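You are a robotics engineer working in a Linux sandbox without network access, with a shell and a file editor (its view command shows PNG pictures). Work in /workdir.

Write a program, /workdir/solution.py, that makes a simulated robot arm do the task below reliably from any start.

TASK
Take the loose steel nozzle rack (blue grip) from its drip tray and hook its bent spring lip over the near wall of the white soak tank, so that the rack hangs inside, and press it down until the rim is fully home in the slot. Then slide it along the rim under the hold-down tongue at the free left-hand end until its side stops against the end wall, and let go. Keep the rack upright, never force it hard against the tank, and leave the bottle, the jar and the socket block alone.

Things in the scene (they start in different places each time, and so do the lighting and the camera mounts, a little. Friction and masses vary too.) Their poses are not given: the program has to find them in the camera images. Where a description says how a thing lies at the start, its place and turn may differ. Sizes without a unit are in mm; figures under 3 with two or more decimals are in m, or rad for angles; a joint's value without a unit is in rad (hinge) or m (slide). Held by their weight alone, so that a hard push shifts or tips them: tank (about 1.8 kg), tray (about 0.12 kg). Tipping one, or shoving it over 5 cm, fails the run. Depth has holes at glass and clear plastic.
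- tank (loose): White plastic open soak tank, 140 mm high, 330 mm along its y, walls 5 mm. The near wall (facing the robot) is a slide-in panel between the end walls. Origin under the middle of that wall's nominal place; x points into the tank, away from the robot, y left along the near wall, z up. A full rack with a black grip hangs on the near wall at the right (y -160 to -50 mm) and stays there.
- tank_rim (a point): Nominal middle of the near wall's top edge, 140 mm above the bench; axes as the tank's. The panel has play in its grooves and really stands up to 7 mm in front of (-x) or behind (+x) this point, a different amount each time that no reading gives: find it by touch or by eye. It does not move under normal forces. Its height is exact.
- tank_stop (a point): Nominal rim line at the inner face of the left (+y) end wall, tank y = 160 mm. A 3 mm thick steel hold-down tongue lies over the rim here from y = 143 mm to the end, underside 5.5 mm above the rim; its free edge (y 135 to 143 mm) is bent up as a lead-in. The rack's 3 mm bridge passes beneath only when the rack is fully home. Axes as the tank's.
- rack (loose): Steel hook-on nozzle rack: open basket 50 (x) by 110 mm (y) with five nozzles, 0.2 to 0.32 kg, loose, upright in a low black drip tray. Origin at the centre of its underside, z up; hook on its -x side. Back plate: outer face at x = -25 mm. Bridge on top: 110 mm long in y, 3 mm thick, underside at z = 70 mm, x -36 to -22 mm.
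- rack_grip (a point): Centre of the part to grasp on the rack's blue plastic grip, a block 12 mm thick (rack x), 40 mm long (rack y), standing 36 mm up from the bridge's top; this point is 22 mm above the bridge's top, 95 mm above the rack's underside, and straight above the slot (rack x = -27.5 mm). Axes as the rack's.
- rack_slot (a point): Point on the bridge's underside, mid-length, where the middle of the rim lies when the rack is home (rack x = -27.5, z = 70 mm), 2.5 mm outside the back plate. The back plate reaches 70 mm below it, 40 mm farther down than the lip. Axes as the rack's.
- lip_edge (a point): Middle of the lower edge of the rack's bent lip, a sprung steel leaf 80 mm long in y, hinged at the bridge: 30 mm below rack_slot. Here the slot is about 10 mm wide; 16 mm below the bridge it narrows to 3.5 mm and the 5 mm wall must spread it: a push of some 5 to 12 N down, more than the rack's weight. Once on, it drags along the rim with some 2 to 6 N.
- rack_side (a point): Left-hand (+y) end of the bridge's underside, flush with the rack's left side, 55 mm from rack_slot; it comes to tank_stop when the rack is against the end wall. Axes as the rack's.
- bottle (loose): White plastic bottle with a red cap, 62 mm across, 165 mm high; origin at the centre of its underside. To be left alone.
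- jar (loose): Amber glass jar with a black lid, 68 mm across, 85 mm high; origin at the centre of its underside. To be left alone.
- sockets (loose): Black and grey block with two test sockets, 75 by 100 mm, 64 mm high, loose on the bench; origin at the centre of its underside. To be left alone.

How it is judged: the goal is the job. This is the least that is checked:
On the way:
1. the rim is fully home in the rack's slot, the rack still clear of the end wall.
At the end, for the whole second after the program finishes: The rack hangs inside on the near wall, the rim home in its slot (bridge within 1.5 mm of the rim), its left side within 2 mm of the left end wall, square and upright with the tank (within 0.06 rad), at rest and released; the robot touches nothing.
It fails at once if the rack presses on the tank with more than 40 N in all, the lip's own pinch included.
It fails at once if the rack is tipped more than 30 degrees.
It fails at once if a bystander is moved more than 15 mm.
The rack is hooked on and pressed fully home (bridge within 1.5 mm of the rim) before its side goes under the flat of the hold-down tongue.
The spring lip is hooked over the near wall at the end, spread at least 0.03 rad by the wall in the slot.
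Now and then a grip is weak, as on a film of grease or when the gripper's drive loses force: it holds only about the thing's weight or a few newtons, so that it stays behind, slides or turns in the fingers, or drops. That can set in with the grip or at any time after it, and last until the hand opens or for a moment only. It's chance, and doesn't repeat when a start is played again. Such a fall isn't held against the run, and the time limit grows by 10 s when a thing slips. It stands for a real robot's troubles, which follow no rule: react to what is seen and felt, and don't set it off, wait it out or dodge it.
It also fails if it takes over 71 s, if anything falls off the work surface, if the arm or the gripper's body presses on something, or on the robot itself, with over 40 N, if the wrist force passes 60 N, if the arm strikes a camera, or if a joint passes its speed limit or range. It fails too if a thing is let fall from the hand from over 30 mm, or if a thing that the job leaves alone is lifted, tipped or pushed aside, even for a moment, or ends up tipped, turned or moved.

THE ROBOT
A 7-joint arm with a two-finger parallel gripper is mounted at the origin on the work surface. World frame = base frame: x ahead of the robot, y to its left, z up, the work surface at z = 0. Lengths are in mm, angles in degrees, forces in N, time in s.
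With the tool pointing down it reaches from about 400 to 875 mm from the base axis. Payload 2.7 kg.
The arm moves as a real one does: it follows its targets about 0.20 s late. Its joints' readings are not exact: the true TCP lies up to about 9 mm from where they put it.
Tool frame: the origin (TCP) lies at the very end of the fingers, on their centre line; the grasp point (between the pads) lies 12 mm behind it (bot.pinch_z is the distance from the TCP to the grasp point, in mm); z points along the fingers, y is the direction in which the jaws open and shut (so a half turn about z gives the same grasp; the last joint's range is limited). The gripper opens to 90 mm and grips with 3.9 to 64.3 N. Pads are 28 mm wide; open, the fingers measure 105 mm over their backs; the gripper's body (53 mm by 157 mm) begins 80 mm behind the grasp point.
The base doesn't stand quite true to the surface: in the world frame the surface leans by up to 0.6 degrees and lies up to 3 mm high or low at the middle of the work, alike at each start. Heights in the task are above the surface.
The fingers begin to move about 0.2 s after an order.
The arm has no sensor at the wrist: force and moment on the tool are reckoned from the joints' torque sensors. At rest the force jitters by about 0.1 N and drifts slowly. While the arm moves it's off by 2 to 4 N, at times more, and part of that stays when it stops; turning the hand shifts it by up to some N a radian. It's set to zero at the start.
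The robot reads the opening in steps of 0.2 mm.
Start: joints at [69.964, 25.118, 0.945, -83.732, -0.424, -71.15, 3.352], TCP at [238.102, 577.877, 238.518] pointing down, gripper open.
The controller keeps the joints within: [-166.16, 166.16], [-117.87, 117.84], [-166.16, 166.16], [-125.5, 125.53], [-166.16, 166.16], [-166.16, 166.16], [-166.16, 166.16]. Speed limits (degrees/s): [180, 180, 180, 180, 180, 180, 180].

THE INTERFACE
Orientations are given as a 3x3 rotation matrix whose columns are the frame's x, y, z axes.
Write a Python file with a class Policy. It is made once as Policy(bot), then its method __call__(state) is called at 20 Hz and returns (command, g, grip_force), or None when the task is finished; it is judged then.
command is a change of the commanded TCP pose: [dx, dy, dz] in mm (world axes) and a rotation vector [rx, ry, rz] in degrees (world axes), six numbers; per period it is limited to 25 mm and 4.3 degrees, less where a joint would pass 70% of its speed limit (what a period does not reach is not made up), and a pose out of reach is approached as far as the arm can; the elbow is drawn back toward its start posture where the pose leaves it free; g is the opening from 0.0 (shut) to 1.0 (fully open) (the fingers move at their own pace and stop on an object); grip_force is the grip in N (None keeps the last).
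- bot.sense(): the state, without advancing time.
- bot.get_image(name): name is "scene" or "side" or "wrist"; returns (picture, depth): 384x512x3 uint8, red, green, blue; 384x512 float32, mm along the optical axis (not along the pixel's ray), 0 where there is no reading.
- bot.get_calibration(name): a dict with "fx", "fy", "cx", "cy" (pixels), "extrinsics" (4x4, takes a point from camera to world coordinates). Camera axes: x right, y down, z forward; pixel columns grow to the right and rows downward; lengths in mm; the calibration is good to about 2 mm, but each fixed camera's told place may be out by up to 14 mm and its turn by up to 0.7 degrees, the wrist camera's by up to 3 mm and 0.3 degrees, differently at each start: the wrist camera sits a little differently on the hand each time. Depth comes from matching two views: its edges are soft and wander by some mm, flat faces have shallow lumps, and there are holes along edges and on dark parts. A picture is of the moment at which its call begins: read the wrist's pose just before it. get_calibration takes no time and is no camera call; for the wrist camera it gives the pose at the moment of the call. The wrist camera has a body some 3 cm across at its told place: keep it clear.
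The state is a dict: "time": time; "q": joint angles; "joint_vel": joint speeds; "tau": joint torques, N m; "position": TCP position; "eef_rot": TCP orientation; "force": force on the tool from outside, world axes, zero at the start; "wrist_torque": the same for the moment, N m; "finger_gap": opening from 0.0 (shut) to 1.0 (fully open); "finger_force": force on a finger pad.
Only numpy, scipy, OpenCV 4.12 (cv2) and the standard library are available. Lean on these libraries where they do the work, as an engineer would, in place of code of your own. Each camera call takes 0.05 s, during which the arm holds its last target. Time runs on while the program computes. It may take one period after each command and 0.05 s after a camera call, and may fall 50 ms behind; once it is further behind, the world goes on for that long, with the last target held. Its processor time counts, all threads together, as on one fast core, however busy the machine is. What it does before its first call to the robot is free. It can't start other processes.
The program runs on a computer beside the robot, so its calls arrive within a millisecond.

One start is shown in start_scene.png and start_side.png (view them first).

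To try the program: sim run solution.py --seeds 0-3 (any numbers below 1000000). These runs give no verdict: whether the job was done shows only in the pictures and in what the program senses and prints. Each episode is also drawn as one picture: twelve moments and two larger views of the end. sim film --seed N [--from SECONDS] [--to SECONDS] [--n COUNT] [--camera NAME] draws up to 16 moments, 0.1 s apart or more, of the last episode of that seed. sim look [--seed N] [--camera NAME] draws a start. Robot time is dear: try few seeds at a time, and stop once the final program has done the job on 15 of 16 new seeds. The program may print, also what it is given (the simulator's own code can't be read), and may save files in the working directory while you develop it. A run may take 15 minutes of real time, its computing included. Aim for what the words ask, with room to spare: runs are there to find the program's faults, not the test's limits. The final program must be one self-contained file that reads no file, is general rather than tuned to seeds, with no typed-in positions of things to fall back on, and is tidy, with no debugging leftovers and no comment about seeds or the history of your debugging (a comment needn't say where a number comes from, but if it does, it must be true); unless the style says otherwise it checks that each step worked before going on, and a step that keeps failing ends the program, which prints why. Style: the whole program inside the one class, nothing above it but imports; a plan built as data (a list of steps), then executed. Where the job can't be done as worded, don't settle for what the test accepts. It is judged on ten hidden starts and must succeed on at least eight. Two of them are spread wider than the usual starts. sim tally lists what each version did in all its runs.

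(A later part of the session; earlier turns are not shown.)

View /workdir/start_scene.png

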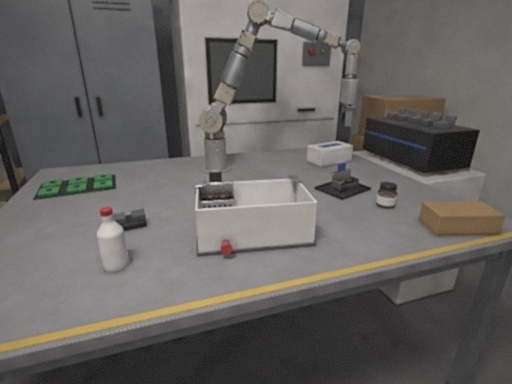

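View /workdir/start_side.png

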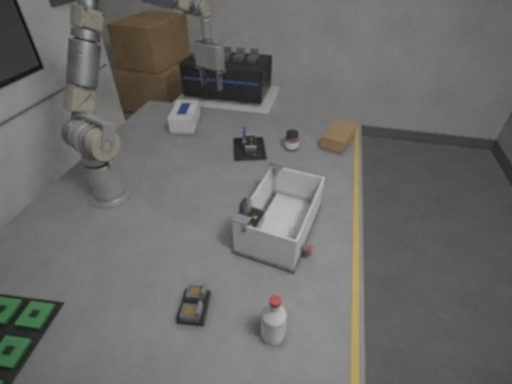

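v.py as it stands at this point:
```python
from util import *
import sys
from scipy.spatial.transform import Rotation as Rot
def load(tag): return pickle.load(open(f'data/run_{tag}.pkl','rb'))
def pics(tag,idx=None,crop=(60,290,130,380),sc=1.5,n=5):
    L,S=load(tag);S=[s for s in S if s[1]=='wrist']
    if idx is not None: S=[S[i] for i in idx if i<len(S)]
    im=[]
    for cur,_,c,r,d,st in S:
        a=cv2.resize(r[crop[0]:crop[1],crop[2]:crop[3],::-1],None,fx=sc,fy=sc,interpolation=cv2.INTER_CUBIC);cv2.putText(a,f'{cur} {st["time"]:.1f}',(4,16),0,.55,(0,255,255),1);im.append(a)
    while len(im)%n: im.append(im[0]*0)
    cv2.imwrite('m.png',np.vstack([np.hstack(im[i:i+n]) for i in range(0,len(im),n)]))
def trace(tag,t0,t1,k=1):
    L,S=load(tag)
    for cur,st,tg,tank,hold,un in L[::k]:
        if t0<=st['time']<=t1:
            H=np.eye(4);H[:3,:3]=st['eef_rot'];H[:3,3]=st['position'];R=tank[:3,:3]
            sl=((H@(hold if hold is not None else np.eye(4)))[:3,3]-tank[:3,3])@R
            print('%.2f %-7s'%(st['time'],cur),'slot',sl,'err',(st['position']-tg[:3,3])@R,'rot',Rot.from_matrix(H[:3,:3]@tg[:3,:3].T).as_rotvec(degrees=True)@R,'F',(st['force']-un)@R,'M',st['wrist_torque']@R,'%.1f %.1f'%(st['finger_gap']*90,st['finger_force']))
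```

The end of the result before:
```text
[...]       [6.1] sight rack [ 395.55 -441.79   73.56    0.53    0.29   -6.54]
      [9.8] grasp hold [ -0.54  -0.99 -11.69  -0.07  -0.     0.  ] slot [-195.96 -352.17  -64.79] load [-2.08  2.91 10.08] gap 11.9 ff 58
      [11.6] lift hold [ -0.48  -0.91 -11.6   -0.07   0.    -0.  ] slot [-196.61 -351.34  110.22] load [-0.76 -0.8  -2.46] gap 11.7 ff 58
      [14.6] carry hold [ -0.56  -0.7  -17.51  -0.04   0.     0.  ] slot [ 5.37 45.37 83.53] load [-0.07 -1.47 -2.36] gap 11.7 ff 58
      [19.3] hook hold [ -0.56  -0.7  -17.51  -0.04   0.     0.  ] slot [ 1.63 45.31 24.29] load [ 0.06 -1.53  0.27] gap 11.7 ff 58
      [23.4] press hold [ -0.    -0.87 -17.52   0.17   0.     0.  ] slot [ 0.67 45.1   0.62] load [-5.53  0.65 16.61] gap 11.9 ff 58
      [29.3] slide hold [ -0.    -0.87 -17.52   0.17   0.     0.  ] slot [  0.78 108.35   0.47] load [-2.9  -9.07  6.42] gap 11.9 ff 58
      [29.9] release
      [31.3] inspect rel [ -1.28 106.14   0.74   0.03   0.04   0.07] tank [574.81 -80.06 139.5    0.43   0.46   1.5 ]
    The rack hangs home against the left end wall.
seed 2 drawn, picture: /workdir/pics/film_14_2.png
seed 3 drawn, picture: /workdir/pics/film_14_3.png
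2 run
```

```bash
cd /workdir; python3 -c "
from v import *
trace('495_26',12.7,27.6,3);print();trace('576_-80',19,29.8,3)
pics('495_26',range(4,14),crop=(0,290,150,400))"
```

View /workdir/m.png

```text
12.71 hook    slot [ 5.4  45.45 89.4 ] err [0.22 0.41 2.78] rot [ 0.16 -0.    0.01] F [-0.15 -0.11  0.41] M [ 0.06  0.03 -0.13] 11.9 58.0
12.91 hook    slot [ 5.32 46.04 88.39] err [0.39 0.99 5.96] rot [ 0.22  0.   -0.01] F [-0.33 -0.3   0.33] M [ 0.07  0.04 -0.17] 11.9 58.0
13.06 hook    slot [ 5.02 46.22 85.54] err [0.34 1.16 7.31] rot [ 0.25  0.   -0.04] F [ 0.19  0.37 -0.25] M [ 0.04  0.1  -0.1 ] 11.9 58.0
13.21 hook    slot [ 4.58 46.31 81.33] err [0.09 1.25 6.33] rot [ 0.25  0.05 -0.06] F [-0.87 -0.15  0.25] M [ 0.07  0.   -0.16] 11.9 58.0
13.36 hook    slot [ 4.48 45.79 77.6 ] err [-0.01  0.76  4.1 ] rot [ 0.16  0.04 -0.03] F [0.23 0.18 0.03] M [ 0.02  0.   -0.1 ] 11.9 58.0
13.51 hook    slot [ 4.54 45.6  75.43] err [0.05 0.57 3.43] rot [ 0.13  0.02 -0.02] F [-0.55 -0.18  0.3 ] M [ 0.06 -0.07 -0.15] 11.9 58.0
13.66 hook    slot [ 4.63 45.54 73.84] err [0.13 0.51 3.34] rot [ 0.12  0.   -0.01] F [ 0.31  0.61 -0.07] M [ 0.02  0.02 -0.07] 11.9 58.0
13.81 hook    slot [ 4.64 45.48 72.3 ] err [0.14 0.46 3.31] rot [ 0.11 -0.   -0.01] F [ 0.74  0.51 -0.58] M [ 0.03  0.08 -0.1 ] 11.9 58.0
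13.96 hook    slot [ 4.64 45.44 70.78] err [0.14 0.42 3.28] rot [ 0.1  -0.   -0.01] F [ 0.96  0.7  -0.87] M [ 0.05  0.1  -0.09] 11.9 58.0
14.11 hook    slot [ 4.65 45.43 69.28] err [0.15 0.41 3.28] rot [ 0.1 -0.  -0. ] F [ 0.95  0.75 -1.05] M [ 0.05  0.11 -0.07] 11.9 58.0
14.26 hook    slot [ 4.69 45.43 67.68] err [0.56 0.4  5.87] rot [ 0.1  -0.01 -0.01] F [ 0.25  0.24 -0.07] M [ 0.04  0.15 -0.07] 11.9 58.0
14.41 hook    slot [ 4.51 45.47 64.78] err [0.75 0.44 7.15] rot [ 0.1  -0.02 -0.  ] F [0.14 0.73 0.76] M [-0.    0.05 -0.02] 11.9 58.0
14.56 hook    slot [ 4.09 45.42 60.83] err [0.7  0.4  7.38] rot [ 0.1 -0.  -0. ] F [-0.2   0.99  0.46] M [-0.02  0.06  0.01] 11.9 58.0
14.71 hook    slot [ 3.73 45.42 56.72] err [0.71 0.4  7.45] rot [ 0.09  0.   -0.  ] F [ 0.41  0.92 -0.14] M [ 0.    0.15 -0.01] 11.9 58.0
14.86 hook    slot [ 3.38 45.4  52.56] err [0.73 0.38 7.48] rot [ 0.09 -0.   -0.  ] F [-0.62  0.73  0.23] M [-0.01  0.09 -0.03] 11.9 58.0
15.01 hook    slot [ 3.03 45.39 48.4 ] err [0.75 0.37 7.51] rot [ 0.09 -0.   -0.  ] F [-0.99  1.3   0.59] M [-0.02  0.05  0.02] 11.9 58.0
15.16 hook    slot [ 2.66 45.37 44.29] err [0.49 0.35 5.29] rot [ 0.09 -0.    0.  ] F [-0.8  -0.05 -0.03] M [-0.04 -0.    0.03] 11.9 58.0
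15.31 hook    slot [ 2.35 45.33 41.23] err [0.24 0.31 3.73] rot [0.08 0.01 0.  ] F [-0.04 -0.06 -0.14] M [-0.03  0.03  0.05] 11.9 58.0
15.46 hook    slot [ 2.34 45.41 39.43] err [0.27 0.39 3.43] rot [ 0.1  -0.01 -0.  ] F [0.22 0.02 0.96] M [-0.02 -0.03  0.04] 11.9 58.0
15.61 hook    slot [ 2.26 45.48 37.84] err [0.24 0.46 3.34] rot [ 0.11 -0.01 -0.01] F [-0.23  0.46  1.25] M [-0.07 -0.07  0.07] 11.9 58.0
15.76 hook    slot [ 2.19 45.5  36.29] err [0.23 0.48 3.29] rot [ 0.11 -0.   -0.01] F [-0.18 -0.13 -0.21] M [-0.03 -0.07  0.03] 11.9 58.0
15.91 hook    slot [ 2.1  45.56 34.78] err [0.21 0.53 3.27] rot [ 0.12  0.   -0.02] F [-0.46  0.64  0.01] M [-0.07 -0.1   0.11] 11.9 58.0
16.06 hook    slot [ 2.09 45.4  33.27] err [0.26 0.37 3.27] rot [ 0.09 -0.01  0.  ] F [-0.66  0.13  0.91] M [-0.08 -0.17  0.06] 11.9 58.0
16.21 hook    slot [ 2.08 45.3  31.8 ] err [0.31 0.29 3.29] rot [ 0.08 -0.01  0.01] F [0.07 0.19 0.68] M [-0.06 -0.14  0.06] 11.9 58.0
16.36 hook    slot [ 1.99 45.34 30.29] err [0.28 0.32 3.28] rot [ 0.08 -0.01  0.01] F [ 0.33 -0.04  0.12] M [-0.04 -0.07  0.05] 11.9 58.0
16.51 hook    slot [ 1.92 45.36 28.79] err [0.28 0.34 3.28] rot [ 0.09 -0.01  0.  ] F [ 0.91 -0.08 -0.12] M [-0.05 -0.04  0.05] 11.9 58.0
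16.66 hook    slot [ 1.86 45.36 27.29] err [0.27 0.34 3.28] rot [ 0.09 -0.01  0.  ] F [ 0.67  0.05 -0.09] M [-0.05 -0.04  0.05] 11.9 58.0
16.81 hook    slot [ 1.79 45.38 25.79] err [0.27 0.36 3.28] rot [ 0.09 -0.01  0.  ] F [ 0.65 -0.89 -0.56] M [-0.01  0.01  0.  ] 11.9 58.0
16.96 press   slot [ 1.73 45.38 24.3 ] err [0.3  0.36 2.7 ] rot [ 0.09 -0.01 -0.  ] F [ 0.56 -1.18 -0.36] M [ 0.01 -0.02 -0.03] 11.9 58.0
17.11 press   slot [ 1.44 45.35 23.07] err [0.22 0.33 2.67] rot [ 0.09  0.03 -0.  ] F [-0.01 -1.1  -0.35] M [ 0.01  0.19 -0.03] 11.9 58.0
17.26 press   slot [ 1.02 45.34 21.97] err [-0.01  0.33  2.77] rot [0.08 0.06 0.  ] F [-1.19 -1.27  0.14] M [ 0.01  0.49 -0.05] 11.9 58.0
17.41 press   slot [ 0.61 45.34 20.81] err [-0.27  0.32  2.81] rot [0.07 0.09 0.01] F [-2.73 -1.06  1.25] M [ 0.02  0.82 -0.04] 11.9 58.0
17.56 press   slot [ 0.39 45.34 19.62] err [-0.33  0.33  2.82] rot [0.07 0.09 0.01] F [-3.23 -1.31  2.02] M [ 0.02  1.07 -0.02] 11.9 58.0
17.71 press   slot [ 0.39 45.38 18.53] err [-0.12  0.36  2.93] rot [0.08 0.07 0.01] F [-3.92 -1.55  3.83] M [-0.02  1.3  -0.02] 11.9 58.0
17.86 press   slot [ 0.32 45.44 17.64] err [0.12 0.42 3.19] rot [0.09 0.05 0.01] F [-5.23 -1.6   4.9 ] M [-0.01  1.41  0.  ] 11.9 58.0
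18.01 press   slot [ 0.14 45.46 15.81] err [0.18 0.44 2.55] rot [0.09 0.04 0.03] F [-3.29 -1.36  0.97] M [-0.03  1.    0.05] 11.9 58.0
18.16 press   slot [ 0.12 45.47 14.65] err [0.24 0.45 2.59] rot [0.1  0.02 0.01] F [-2.89 -1.22  1.71] M [-0.03  0.93  0.11] 11.9 58.0
18.31 press   slot [ 0.11 45.49 13.6 ] err [0.27 0.46 2.74] rot [ 0.1  -0.    0.01] F [-3.04 -0.52  2.29] M [-0.04  0.87  0.14] 11.9 58.0
18.46 press   slot [ 0.1  45.47 12.47] err [0.29 0.45 2.8 ] rot [ 0.11 -0.01  0.  ] F [-3.18 -0.44  2.66] M [-0.05  0.79  0.17] 11.9 58.0
18.61 press   slot [ 0.1  45.47 11.31] err [0.34 0.45 2.84] rot [ 0.1  -0.02  0.  ] F [-3.24 -0.23  2.19] M [-0.06  0.81  0.17] 11.9 58.0
18.76 press   slot [ 0.09 45.45 10.12] err [0.35 0.43 2.86] rot [ 0.1  -0.03  0.  ] F [-3.02 -0.33  2.1 ] M [-0.05  0.81  0.17] 11.9 58.0
18.91 press   slot [ 0.09 45.44  8.93] err [0.34 0.41 2.87] rot [ 0.1  -0.03 -0.  ] F [-2.69  0.19  2.32] M [-0.08  0.73  0.22] 11.9 58.0
19.06 press   slot [ 0.08 45.39  7.73] err [0.33 0.37 2.87] rot [ 0.1  -0.03 -0.  ] F [-2.94  0.13  2.31] M [-0.07  0.71  0.21] 11.9 58.0
19.21 press   slot [ 0.08 45.38  6.52] err [0.36 0.35 2.86] rot [ 0.09 -0.03 -0.  ] F [-2.93  0.5   2.25] M [-0.07  0.68  0.24] 11.9 58.0
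19.36 press   slot [ 0.07 45.35  5.33] err [0.34 0.33 2.86] rot [ 0.09 -0.03 -0.  ] F [-2.35  0.45  2.16] M [-0.08  0.69  0.24] 11.9 58.0
19.51 press   slot [ 0.07 45.32  4.16] err [0.3  0.31 2.22] rot [ 0.08 -0.03 -0.01] F [-1.94  0.51  1.87] M [-0.07  0.69  0.26] 11.9 58.0
19.66 press   slot [ 0.07 45.3   3.31] err [0.26 0.29 1.89] rot [ 0.08 -0.03 -0.01] F [-2.47  0.44  2.06] M [-0.08  0.62  0.24] 11.9 58.0
19.81 press   slot [ 0.07 45.3   2.69] err [0.23 0.29 1.8 ] rot [ 0.08 -0.02 -0.01] F [-2.33  0.29  1.99] M [-0.06  0.63  0.23] 11.9 58.0
19.96 press   slot [ 0.07 45.26  2.14] err [0.21 0.25 1.77] rot [ 0.07 -0.02 -0.01] F [-2.11  0.56  1.68] M [-0.09  0.68  0.25] 11.9 58.0
20.11 press   slot [ 0.06 45.26  1.58] err [0.18 0.24 1.74] rot [ 0.07 -0.01 -0.01] F [-2.52  0.13  1.28] M [-0.06  0.67  0.23] 11.9 58.0
20.26 press   slot [ 0.06 45.25  1.06] err [0.18 0.23 1.74] rot [ 0.07 -0.01 -0.01] F [-2.61  0.08  1.21] M [-0.05  0.69  0.22] 11.9 58.0
20.41 press   slot [ 0.07 45.28  0.81] err [0.22 0.26 2.02] rot [ 0.07 -0.01 -0.01] F [-3.67  0.07  4.17] M [-0.14  0.91  0.19] 11.9 58.0
20.56 press   slot [ 0.09 45.31  0.73] err [0.42 0.3  2.46] rot [ 0.07 -0.01 -0.01] F [-5.15  0.01  7.46] M [-0.25  1.27  0.14] 11.9 58.0
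20.71 press   slot [ 0.11 45.32  0.65] err [0.71 0.31 2.9 ] rot [ 0.07 -0.02 -0.01] F [-6.01  0.28 12.89] M [-0.29  1.47  0.14] 11.9 58.0
20.86 press   slot [ 0.11 45.34  0.64] err [1.07 0.32 1.99] rot [ 0.08 -0.03 -0.  ] F [-7.08  0.35 17.  ] M [-0.25  1.67  0.15] 11.9 58.0
21.01 press   slot [ 0.11 45.35  0.64] err [1.46 0.33 0.82] rot [ 0.08 -0.03 -0.01] F [-6.96  0.52 17.66] M [-0.27  1.69  0.14] 11.9 58.0
21.21 slide   slot [ 0.13 45.22  0.64] err [ 1.78 -2.39 -0.38] rot [-0.16 -0.03 -0.01] F [-7.    0.5  17.68] M [-0.26  1.66  0.16] 11.9 58.0
21.36 slide   slot [ 0.11 45.25  0.62] err [ 2.02 -5.06 -1.6 ] rot [-0.17 -0.03  0.01] F [-6.26 -3.14 18.17] M [-1.01  1.49  0.13] 11.9 58.0
21.51 slide   slot [ 0.13 45.28  0.63] err [ 2.2  -7.73 -2.79] rot [-0.17 -0.03 -0.1 ] F [-5.92 -3.18 17.88] M [-1.01  1.41  0.26] 11.9 58.0
21.66 slide   slot [ 0.14 45.37  0.64] err [  2.16 -10.33  -3.99] rot [-0.18 -0.03 -0.3 ] F [-1.8  -7.25 16.4 ] M [-1.82  0.52  0.49] 11.9 58.0
21.81 slide   slot [ 0.11 46.39  0.69] err [  1.84 -12.    -4.88] rot [-0.21 -0.05 -0.45] F [ 1.68 -6.02  5.88] M [-1.4  -0.15  0.35] 11.9 58.0
21.96 slide   slot [-0.9  49.74  0.87] err [  0.54 -11.36  -4.48] rot [-0.18  0.04 -0.54] F [ 4.3  -6.17 -5.  ] M [-0.79 -0.4  -0.31] 11.9 58.0
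22.11 slide   slot [-1.84 54.94  2.71] err [-0.67 -8.86 -2.11] rot [-0.17  0.17 -0.32] F [ 2.15 -5.94 -3.3 ] M [-0.9  -0.05 -0.52] 11.9 58.0
22.26 slide   slot [-1.6  60.24  4.4 ] err [-0.62 -6.29  0.1 ] rot [-0.1   0.1  -0.08] F [ 0.45 -4.86 -2.16] M [-0.9   0.2  -0.49] 11.9 58.0
22.41 slide   slot [-1.5  64.73  5.41] err [-0.67 -4.53  1.79] rot [ 0.05  0.02 -0.01] F [ 0.12 -5.89 -2.04] M [-0.82  0.44 -0.55] 11.9 58.0
22.56 slide   slot [-1.41 68.21  6.09] err [-0.71 -3.77  3.22] rot [ 0.14 -0.06  0.03] F [-1.68 -6.64 -2.  ] M [-0.7   0.78 -0.61] 11.9 58.0
22.71 slide   slot [-1.37 71.04  5.24] err [-0.76 -3.64  3.07] rot [ 0.13 -0.    0.03] F [-2.29 -6.39 -0.38] M [-0.65  0.79 -0.57] 11.9 58.0
22.86 slide   slot [-1.42 73.55  3.97] err [-0.87 -3.82  2.33] rot [0.1 0.1 0. ] F [-2.11 -5.88 -0.38] M [-0.69  0.63 -0.53] 11.9 58.0
23.01 slide   slot [-1.43 76.01  3.04] err [-0.95 -4.05  1.93] rot [ 0.08  0.16 -0.04] F [-1.75 -5.61  0.13] M [-0.79  0.39 -0.52] 11.9 58.0
23.16 slide   slot [-1.39 78.78  2.26] err [-0.97 -3.98  1.64] rot [ 0.09  0.16 -0.04] F [-2.6  -6.12  0.83] M [-0.76  0.5  -0.53] 11.9 58.0
23.31 slide   slot [-1.32 81.78  1.55] err [-0.9 -3.7  1.4] rot [ 0.12  0.15 -0.03] F [-3.78 -5.34  0.53] M [-0.74  0.64 -0.46] 11.9 58.0
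23.46 slide   slot [-1.27 84.66  1.02] err [-0.74 -3.53  1.35] rot [ 0.14  0.14 -0.03] F [-4.43 -5.63  0.54] M [-0.68  0.8  -0.48] 11.9 58.0
23.61 slide   slot [-0.58 87.31  0.94] err [ 0.05 -3.58  1.64] rot [ 0.18  0.04 -0.09] F [-3.45 -6.15  1.93] M [-1.05  0.59 -0.51] 11.9 58.0
23.76 slide   slot [-0.44 89.8   0.83] err [ 0.24 -3.79  1.77] rot [ 0.19  0.02 -0.13] F [-4.64 -7.26  4.57] M [-1.28  0.72 -0.53] 11.9 58.0
23.91 slide   slot [-0.36 92.22  0.75] err [ 0.48 -4.07  1.63] rot [ 0.15 -0.01 -0.09] F [-4.91 -7.28  7.26] M [-1.41  0.91 -0.46] 11.9 58.0
24.06 slide   slot [-0.07 94.84  0.77] err [ 0.82 -3.45  1.49] rot [ 0.16 -0.06 -0.12] F [-3.42 -6.66  6.05] M [-1.4   0.69 -0.47] 11.9 58.0
24.21 slide   slot [-0.01 97.47  0.81] err [ 0.82 -1.43  1.43] rot [ 0.19 -0.09 -0.11] F [-2.57 -6.2   5.65] M [-1.37  0.8  -0.42] 11.9 58.0
24.36 slide   slot [ 0.04 98.85  0.81] err [ 0.76 -0.65  1.38] rot [ 0.21 -0.11 -0.11] F [-2.46 -6.55  5.23] M [-1.33  0.8  -0.49] 11.9 58.0
24.51 slide   slot [ 0.19 99.69  0.82] err [ 0.8  -0.4   1.39] rot [ 0.21 -0.12 -0.12] F [-2.36 -6.58  4.68] M [-1.3   0.81 -0.47] 11.9 58.0
24.66 slide   slot [  0.4  100.39   0.84] err [ 0.92 -0.31  1.42] rot [ 0.22 -0.14 -0.12] F [-2.11 -6.98  5.09] M [-1.29  0.78 -0.54] 11.9 58.0
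24.81 slide   slot [  0.58 101.04   0.84] err [ 1.01 -0.26  1.42] rot [ 0.22 -0.15 -0.11] F [-2.37 -7.27  4.93] M [-1.3   0.76 -0.57] 11.9 58.0
24.96 slide   slot [  0.76 101.71   0.85] err [ 1.13 -0.19  1.42] rot [ 0.23 -0.17 -0.11] F [-1.83 -7.49  5.08] M [-1.29  0.76 -0.57] 11.9 58.0
25.11 slide   slot [  0.91 102.36   0.84] err [ 1.21 -0.14  1.42] rot [ 0.24 -0.18 -0.11] F [-1.91 -7.23  4.59] M [-1.33  0.76 -0.57] 11.9 58.0
25.26 slide   slot [  1.04 102.99   0.84] err [ 1.3  -0.11  1.48] rot [ 0.24 -0.19 -0.11] F [-1.64 -7.22  4.04] M [-1.33  0.81 -0.56] 11.9 58.0
25.41 slide   slot [  1.17 103.63   0.83] err [ 1.37 -0.08  1.58] rot [ 0.24 -0.2  -0.11] F [-2.1  -7.34  4.04] M [-1.34  0.82 -0.58] 11.9 58.0
25.56 slide   slot [  1.31 104.23   0.83] err [ 1.47 -0.08  1.65] rot [ 0.25 -0.21 -0.11] F [-2.06 -7.73  5.  ] M [-1.42  0.77 -0.61] 11.9 58.0
25.71 slide   slot [  1.43 104.84   0.8 ] err [ 1.56 -0.07  1.63] rot [ 0.25 -0.22 -0.12] F [-1.99 -8.02  4.93] M [-1.45  0.78 -0.62] 11.9 58.0
25.86 slide   slot [  1.55 105.45   0.8 ] err [ 1.66 -0.06  1.64] rot [ 0.26 -0.23 -0.12] F [-1.68 -7.98  4.82] M [-1.47  0.74 -0.63] 11.9 58.0
26.01 slide   slot [  1.64 106.06   0.8 ] err [ 1.72 -0.05  1.64] rot [ 0.26 -0.25 -0.12] F [-1.26 -7.72  5.28] M [-1.49  0.71 -0.6 ] 11.9 58.0
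26.16 slide   slot [  1.76 106.68   0.81] err [ 1.81 -0.02  1.62] rot [ 0.26 -0.26 -0.12] F [-0.99 -8.33  5.11] M [-1.47  0.72 -0.64] 11.9 58.0
26.31 slide   slot [  1.86 107.29   0.81] err [1.9  0.38 1.91] rot [ 0.27 -0.27 -0.13] F [-1.21 -8.61  4.42] M [-1.49  0.75 -0.68] 11.9 58.0
26.46 slide   slot [  1.91 107.73   0.78] err [1.93 0.82 2.32] rot [ 0.27 -0.27 -0.12] F [-1.48 -8.81  5.54] M [-1.54  0.76 -0.68] 11.9 58.0
26.61 slide   slot [  1.92 107.94   0.73] err [1.93 1.03 2.57] rot [ 0.27 -0.27 -0.1 ] F [-1.75 -9.34  7.07] M [-1.52  0.83 -0.68] 11.9 58.0
26.76 slide   slot [  1.92 108.02   0.68] err [1.93 1.11 2.67] rot [ 0.26 -0.27 -0.09] F [-1.92 -9.91  8.49] M [-1.63  0.87 -0.72] 11.9 58.0
26.91 slide   slot [  1.93 108.1    0.66] err [1.92 1.2  2.67] rot [ 0.26 -0.27 -0.09] F [-2.06 -9.96  9.43] M [-1.69  0.84 -0.72] 11.9 58.0
27.06 release slot [  0.62 108.63  13.86] err [1.91 1.29 2.63] rot [ 0.26 -0.26 -0.08] F [ -1.97 -10.15   9.28] M [-1.66  0.82 -0.76] 11.9 58.0
27.21 release slot [  0.59 109.16  13.65] err [1.89 1.82 2.42] rot [ 0.28 -0.27 -0.02] F [ 0.45 -5.01  2.  ] M [ 0.02 -0.01 -0.24] 14.6 0.0
27.36 release slot [  0.73 110.06  13.02] err [2.02 2.72 1.79] rot [ 0.29 -0.31  0.06] F [ 0.25 -3.92  1.74] M [ 0.12 -0.04 -0.26] 30.7 0.0
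27.51 release slot [  0.67 110.11  12.86] err [1.97 2.77 1.63] rot [ 0.29 -0.29  0.1 ] F [ 0.26 -4.18  2.13] M [ 0.12 -0.07 -0.26] 44.6 0.0

19.02 hook    slot [ 1.92 45.32 27.28] err [0.33 0.35 3.26] rot [-0.1  0.  -0. ] F [ 0.98 -1.54 -0.5 ] M [-0.12  0.    0.04] 11.7 58.0
19.18 hook    slot [ 1.85 45.32 25.77] err [0.33 0.35 3.25] rot [-0.1   0.01 -0.  ] F [ 0.72 -1.53 -0.62] M [-0.13  0.01  0.04] 11.7 58.0
19.32 press   slot [ 1.63 45.31 24.29] err [0.21 0.34 2.68] rot [-0.1   0.03 -0.  ] F [-0.17 -1.55  0.68] M [-0.15  0.18  0.01] 11.7 58.0
19.48 press   slot [ 1.21 45.24 23.11] err [0.01 0.27 2.71] rot [-0.1   0.07 -0.01] F [-1.26 -1.73  1.57] M [-0.16  0.45  0.03] 11.7 58.0
19.62 press   slot [ 0.84 45.18 22.05] err [-0.18  0.21  2.85] rot [-0.1   0.1  -0.01] F [-2.6  -2.11  2.41] M [-0.16  0.78  0.02] 11.9 58.0
19.77 press   slot [ 0.67 45.13 20.89] err [-0.18  0.16  2.89] rot [-0.11  0.09 -0.01] F [-3.09 -2.02  3.83] M [-0.18  0.97  0.05] 11.9 58.0
19.93 press   slot [ 0.5  45.1  19.73] err [-0.13  0.14  2.92] rot [-0.11  0.09 -0.01] F [-3.86 -1.01  5.43] M [-0.13  1.23  0.05] 11.9 58.0
20.07 press   slot [ 0.28 45.09 18.61] err [-0.05  0.12  2.85] rot [-0.11  0.1  -0.01] F [-5.21 -0.39  7.17] M [-0.09  1.43  0.02] 11.9 58.0
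20.23 press   slot [ 0.21 45.05 18.01] err [0.27 0.09 3.12] rot [-0.12  0.07 -0.01] F [-6.   -0.81  6.46] M [-0.12  1.56  0.01] 11.9 58.0
20.38 press   slot [-0.02 45.14 16.18] err [0.39 0.17 2.39] rot [-0.11  0.05 -0.  ] F [-5.35 -0.8   2.81] M [-0.19  1.09 -0.01] 11.9 58.0
20.52 press   slot [-0.07 45.21 15.11] err [0.58 0.24 2.52] rot [-0.1   0.02 -0.  ] F [-4.96 -0.83  2.31] M [-0.15  1.03 -0.  ] 11.9 58.0
20.68 press   slot [-0.14 45.29 14.12] err [0.66 0.32 2.73] rot [-0.1  -0.01 -0.  ] F [-4.56 -0.94  2.6 ] M [-0.18  0.97  0.01] 11.9 58.0
20.82 press   slot [-0.17 45.34 13.06] err [0.75 0.37 2.87] rot [-0.1  -0.03  0.  ] F [-4.42 -0.92  2.34] M [-0.13  0.9  -0.01] 11.9 58.0
20.98 press   slot [-0.14 45.42 11.95] err [0.78 0.45 2.96] rot [-0.1  -0.06  0.01] F [-3.26 -0.77  2.54] M [-0.11  0.76 -0.01] 11.9 58.0
21.12 press   slot [-0.16 45.44 10.78] err [0.7  0.47 2.99] rot [-0.1  -0.06  0.01] F [-3.03 -0.67  2.77] M [-0.09  0.68 -0.03] 11.9 58.0
21.27 press   slot [-0.17 45.45  9.59] err [0.63 0.48 3.  ] rot [-0.09 -0.06  0.01] F [-2.9  -1.12  3.38] M [-0.13  0.61 -0.03] 11.7 58.0
21.43 press   slot [-0.19 45.43  8.33] err [0.51 0.46 2.94] rot [-0.09 -0.05  0.01] F [-1.98 -1.54  3.55] M [-0.15  0.51 -0.  ] 11.7 58.0
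21.57 press   slot [-0.2  45.42  7.11] err [0.4  0.45 2.92] rot [-0.1  -0.04  0.01] F [-2.11 -1.4   3.62] M [-0.14  0.49 -0.01] 11.7 58.0
21.73 press   slot [-0.2  45.37  5.87] err [0.32 0.4  2.88] rot [-0.1  -0.03  0.  ] F [-1.66 -1.32  4.04] M [-0.15  0.44  0.01] 11.7 58.0
21.88 press   slot [-0.2  45.35  4.64] err [0.24 0.38 2.63] rot [-0.1  -0.02 -0.  ] F [-1.46 -0.93  4.18] M [-0.12  0.39  0.02] 11.7 58.0
22.02 press   slot [-0.22 45.33  3.49] err [0.16 0.36 2.  ] rot [-0.1 -0.   0. ] F [-1.58 -0.91  3.88] M [-0.12  0.39  0.01] 11.7 58.0
22.18 press   slot [-0.24 45.32  2.72] err [0.1  0.35 1.76] rot [-0.1   0.01 -0.  ] F [-1.78 -1.23  3.74] M [-0.11  0.43  0.02] 11.7 58.0
22.32 press   slot [-0.24 45.29  2.13] err [0.05 0.32 1.69] rot [-0.1   0.02 -0.  ] F [-1.81 -0.72  3.94] M [-0.12  0.44  0.02] 11.7 58.0
22.48 press   slot [-0.23 45.3   1.58] err [0.02 0.33 1.67] rot [-0.1   0.02 -0.  ] F [-2.4  -0.76  3.95] M [-0.12  0.5   0.02] 11.9 58.0
22.62 press   slot [-0.23 45.29  1.03] err [-0.02  0.32  1.64] rot [-0.1   0.03 -0.  ] F [-2.62 -0.99  3.78] M [-0.12  0.56  0.  ] 11.9 58.0
22.77 press   slot [-0.23 45.27  0.98] err [0.03 0.3  2.12] rot [-0.1   0.03 -0.  ] F [-4.29 -0.53  8.37] M [-0.01  0.91  0.  ] 11.9 58.0
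22.93 press   slot [-0.2  45.29  0.97] err [0.25 0.32 2.63] rot [-0.1   0.02 -0.  ] F [-5.22 -0.16 10.8 ] M [0.06 1.13 0.01] 11.9 58.0
23.07 press   slot [-0.17 45.28  0.95] err [0.56 0.31 2.72] rot [-0.1  0.  -0. ] F [-5.6   0.36 14.49] M [0.12 1.27 0.03] 11.9 58.0
23.23 press   slot [-0.17 45.28  0.94] err [0.84 0.31 1.71] rot [-0.11 -0.01  0.01] F [-5.97  0.71 17.16] M [0.22 1.37 0.01] 11.9 58.0
23.38 slide   slot [ 0.67 45.1   0.62] err [ 1.1  -0.6   0.54] rot [ 0.03 -0.01  0.01] F [-5.29  0.6  16.33] M [ 0.24  1.24 -0.01] 11.9 58.0
23.57 slide   slot [ 0.66 45.12  0.64] err [ 1.29 -3.26 -0.53] rot [ 0.06 -0.01  0.03] F [-3.21 -2.86 12.26] M [-0.43  0.8  -0.05] 11.9 58.0
23.73 slide   slot [ 0.63 45.44  0.69] err [ 1.2  -5.62 -1.05] rot [-0.01 -0.02 -0.11] F [-1.79 -6.48  8.14] M [-1.24  0.48  0.19] 11.7 58.0
23.88 slide   slot [ 0.66 47.46  0.65] err [ 1.16 -6.3  -1.56] rot [-0.03 -0.01 -0.19] F [-3.48 -7.52 11.43] M [-1.37  0.71  0.18] 11.9 58.0
24.02 slide   slot [ 0.83 49.85  0.64] err [ 1.45 -6.61 -2.29] rot [-0.03  0.   -0.24] F [-5.04 -7.18 12.73] M [-1.33  1.13  0.14] 11.9 58.0
24.18 slide   slot [ 0.9 52.   0.6] err [ 1.75 -7.14 -3.14] rot [-0.08  0.02 -0.25] F [-5.95 -8.27 14.96] M [-1.4   1.34  0.09] 11.9 58.0
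24.32 slide   slot [ 1.08 54.38  0.65] err [ 2.2  -7.45 -4.03] rot [-0.11  0.02 -0.27] F [-4.9  -5.79 10.84] M [-1.03  0.97  0.02] 11.9 58.0
24.48 slide   slot [ 0.97 57.28  0.75] err [ 2.12 -7.26 -4.39] rot [-0.11  0.01 -0.25] F [-2.23 -6.15  5.66] M [-1.12  0.37  0.07] 11.7 58.0
24.62 slide   slot [ 0.93 60.06  0.8 ] err [ 1.93 -7.17 -4.35] rot [-0.11  0.01 -0.26] F [-1.12 -5.82  3.24] M [-1.1   0.21  0.08] 11.7 58.0
24.77 slide   slot [ 0.34 63.42  1.69] err [ 1.2  -6.52 -3.02] rot [-0.1   0.02 -0.33] F [ 1.82 -4.09 -4.66] M [-0.72 -0.53 -0.09] 11.7 58.0
24.93 slide   slot [-0.87 66.47  3.57] err [-0.12 -6.17 -0.61] rot [-0.1   0.07 -0.35] F [ 0.75 -4.13 -4.15] M [-0.9  -0.37 -0.26] 11.7 58.0
25.07 slide   slot [-0.84 69.08  4.97] err [-0.21 -6.24  1.31] rot [-0.16  0.01 -0.28] F [ 0.44 -4.31 -2.11] M [-1.02 -0.17 -0.32] 11.7 58.0
25.23 slide   slot [-0.79 73.2   5.05] err [-0.25 -4.84  2.1 ] rot [-0.1   0.02 -0.16] F [-0.33 -3.77 -1.25] M [-0.97 -0.07 -0.44] 11.7 58.0
25.38 slide   slot [-0.81 76.47  4.79] err [-0.33 -4.27  2.36] rot [-0.08  0.05 -0.1 ] F [ 0.91 -4.86 -1.25] M [-1.1  -0.29 -0.46] 11.7 58.0
25.52 slide   slot [-0.93 79.    4.58] err [-0.51 -4.42  2.68] rot [-0.13  0.08 -0.05] F [ 0.59 -4.96 -1.12] M [-1.08 -0.32 -0.5 ] 11.7 58.0
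25.68 slide   slot [-1.09 81.95  4.01] err [-0.73 -4.18  2.63] rot [-0.12  0.08 -0.01] F [-0.56 -5.39 -0.57] M [-1.11 -0.08 -0.49] 11.7 58.0
25.82 slide   slot [-1.05 84.86  3.48] err [-0.75 -3.97  2.63] rot [-0.11  0.06  0.01] F [-1.01 -5.   -0.67] M [-1.06  0.13 -0.45] 11.7 58.0
25.98 slide   slot [-0.98 87.66  3.11] err [-0.73 -3.87  2.79] rot [-0.11  0.03  0.03] F [-1.53 -4.86 -1.37] M [-0.97  0.35 -0.38] 11.7 58.0
26.12 slide   slot [-0.94 90.44  2.79] err [-0.71 -3.79  2.99] rot [-0.1   0.01  0.03] F [-3.22 -3.71 -1.28] M [-0.85  0.67 -0.35] 11.9 58.0
26.27 slide   slot [-0.88 93.23  2.46] err [-0.58 -3.71  3.19] rot [-0.1  -0.01  0.04] F [-4.39 -3.44 -1.59] M [-0.73  0.96 -0.32] 11.9 58.0
26.43 slide   slot [-0.68 95.92  1.42] err [-0.15 -1.62  2.67] rot [-0.09  0.01  0.04] F [-4.62 -3.55 -0.06] M [-0.67  1.01 -0.32] 11.9 58.0
26.57 slide   slot [-0.2  97.4   0.61] err [ 0.48 -0.73  2.34] rot [-0.1  -0.02  0.04] F [-4.61 -4.68  3.48] M [-0.87  1.03 -0.32] 11.9 58.0
26.73 slide   slot [ 0.33 98.13  0.62] err [ 1.1  -0.6   2.55] rot [-0.1  -0.1   0.03] F [-4.18 -5.43  2.98] M [-0.94  1.01 -0.36] 11.9 58.0
26.88 slide   slot [ 0.58 98.95  0.6 ] err [ 1.41 -0.39  2.75] rot [-0.1  -0.14  0.05] F [-4.19 -5.7   3.23] M [-0.98  1.05 -0.37] 11.9 58.0
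27.02 slide   slot [ 0.63 99.56  0.53] err [ 1.5  -0.37  2.71] rot [-0.11 -0.16  0.06] F [-3.96 -6.68  6.18] M [-1.11  1.01 -0.37] 11.9 58.0
27.18 slide   slot [  0.66 100.21   0.51] err [ 1.57 -0.32  2.52] rot [-0.11 -0.17  0.08] F [-3.95 -7.52  6.79] M [-1.14  1.05 -0.35] 11.9 58.0
27.32 slide   slot [  0.66 100.96   0.49] err [ 1.62 -0.18  2.31] rot [-0.11 -0.17  0.1 ] F [-4.3  -7.66  6.58] M [-1.16  1.05 -0.37] 11.9 58.0
27.48 slide   slot [  0.69 101.69   0.51] err [ 1.72 -0.04  2.15] rot [-0.11 -0.17  0.12] F [-4.59 -7.61  6.33] M [-1.16  1.05 -0.41] 11.9 58.0
27.62 slide   slot [  0.69 102.44   0.5 ] err [1.81 0.1  2.02] rot [-0.11 -0.17  0.14] F [-4.43 -7.91  6.04] M [-1.17  1.02 -0.42] 11.9 58.0
27.77 slide   slot [  0.72 103.16   0.51] err [1.89 0.23 1.91] rot [-0.11 -0.17  0.16] F [-4.48 -8.48  6.11] M [-1.2   1.01 -0.41] 11.9 58.0
27.93 slide   slot [  0.73 103.88   0.49] err [1.93 0.35 1.77] rot [-0.11 -0.17  0.18] F [-4.25 -9.13  6.46] M [-1.28  0.99 -0.42] 11.9 58.0
28.07 slide   slot [  0.74 104.59   0.51] err [1.98 0.46 1.64] rot [-0.11 -0.17  0.2 ] F [-4.51 -9.21  6.35] M [-1.3   0.99 -0.43] 11.9 58.0
28.23 slide   slot [  0.74 105.32   0.49] err [2.03 0.59 1.48] rot [-0.11 -0.17  0.21] F [-4.37 -9.46  6.49] M [-1.32  0.95 -0.44] 11.9 58.0
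28.38 slide   slot [  0.75 106.     0.48] err [2.04 0.66 1.31] rot [-0.11 -0.17  0.23] F [-3.82 -9.51  6.47] M [-1.33  0.89 -0.42] 11.9 58.0
28.52 slide   slot [  0.75 106.7    0.48] err [1.99 0.76 1.15] rot [-0.11 -0.17  0.24] F [-3.63 -9.1   6.51] M [-1.33  0.86 -0.45] 11.9 58.0
28.68 slide   slot [  0.75 107.38   0.48] err [1.91 1.25 1.27] rot [-0.11 -0.17  0.25] F [-3.41 -9.    6.48] M [-1.33  0.83 -0.46] 11.9 58.0
28.82 slide   slot [  0.76 107.87   0.47] err [1.85 1.74 1.53] rot [-0.11 -0.17  0.27] F [-3.22 -8.57  6.47] M [-1.29  0.79 -0.46] 11.9 58.0
28.98 slide   slot [  0.78 108.12   0.49] err [1.77 1.99 1.81] rot [-0.11 -0.18  0.29] F [-3.02 -8.94  6.37] M [-1.34  0.76 -0.46] 11.9 58.0
29.12 slide   slot [  0.78 108.2    0.48] err [1.67 2.07 2.08] rot [-0.11 -0.18  0.3 ] F [-2.99 -9.29  6.49] M [-1.43  0.74 -0.46] 11.9 58.0
29.27 slide   slot [  0.78 108.32   0.48] err [1.58 2.19 2.34] rot [-0.12 -0.18  0.31] F [-2.88 -9.43  6.44] M [-1.47  0.73 -0.46] 11.9 58.0
29.43 release slot [  0.74 109.39  18.  ] err [1.59 2.3  2.36] rot [-0.11 -0.18  0.32] F [-2.77 -8.87  6.63] M [-1.38  0.67 -0.49] 11.9 58.1
29.57 release slot [  1.06 110.16  17.76] err [1.91 3.07 2.11] rot [-0.09 -0.22  0.39] F [-0.71 -1.8   0.34] M [-0.06  0.08  0.01] 14.4 0.0
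29.73 release slot [  1.54 111.92  16.86] err [2.39 4.84 1.22] rot [-0.01 -0.25  0.46] F [ 0.18 -1.44  1.18] M [-0.11 -0.03  0.01] 30.7 0.0
```

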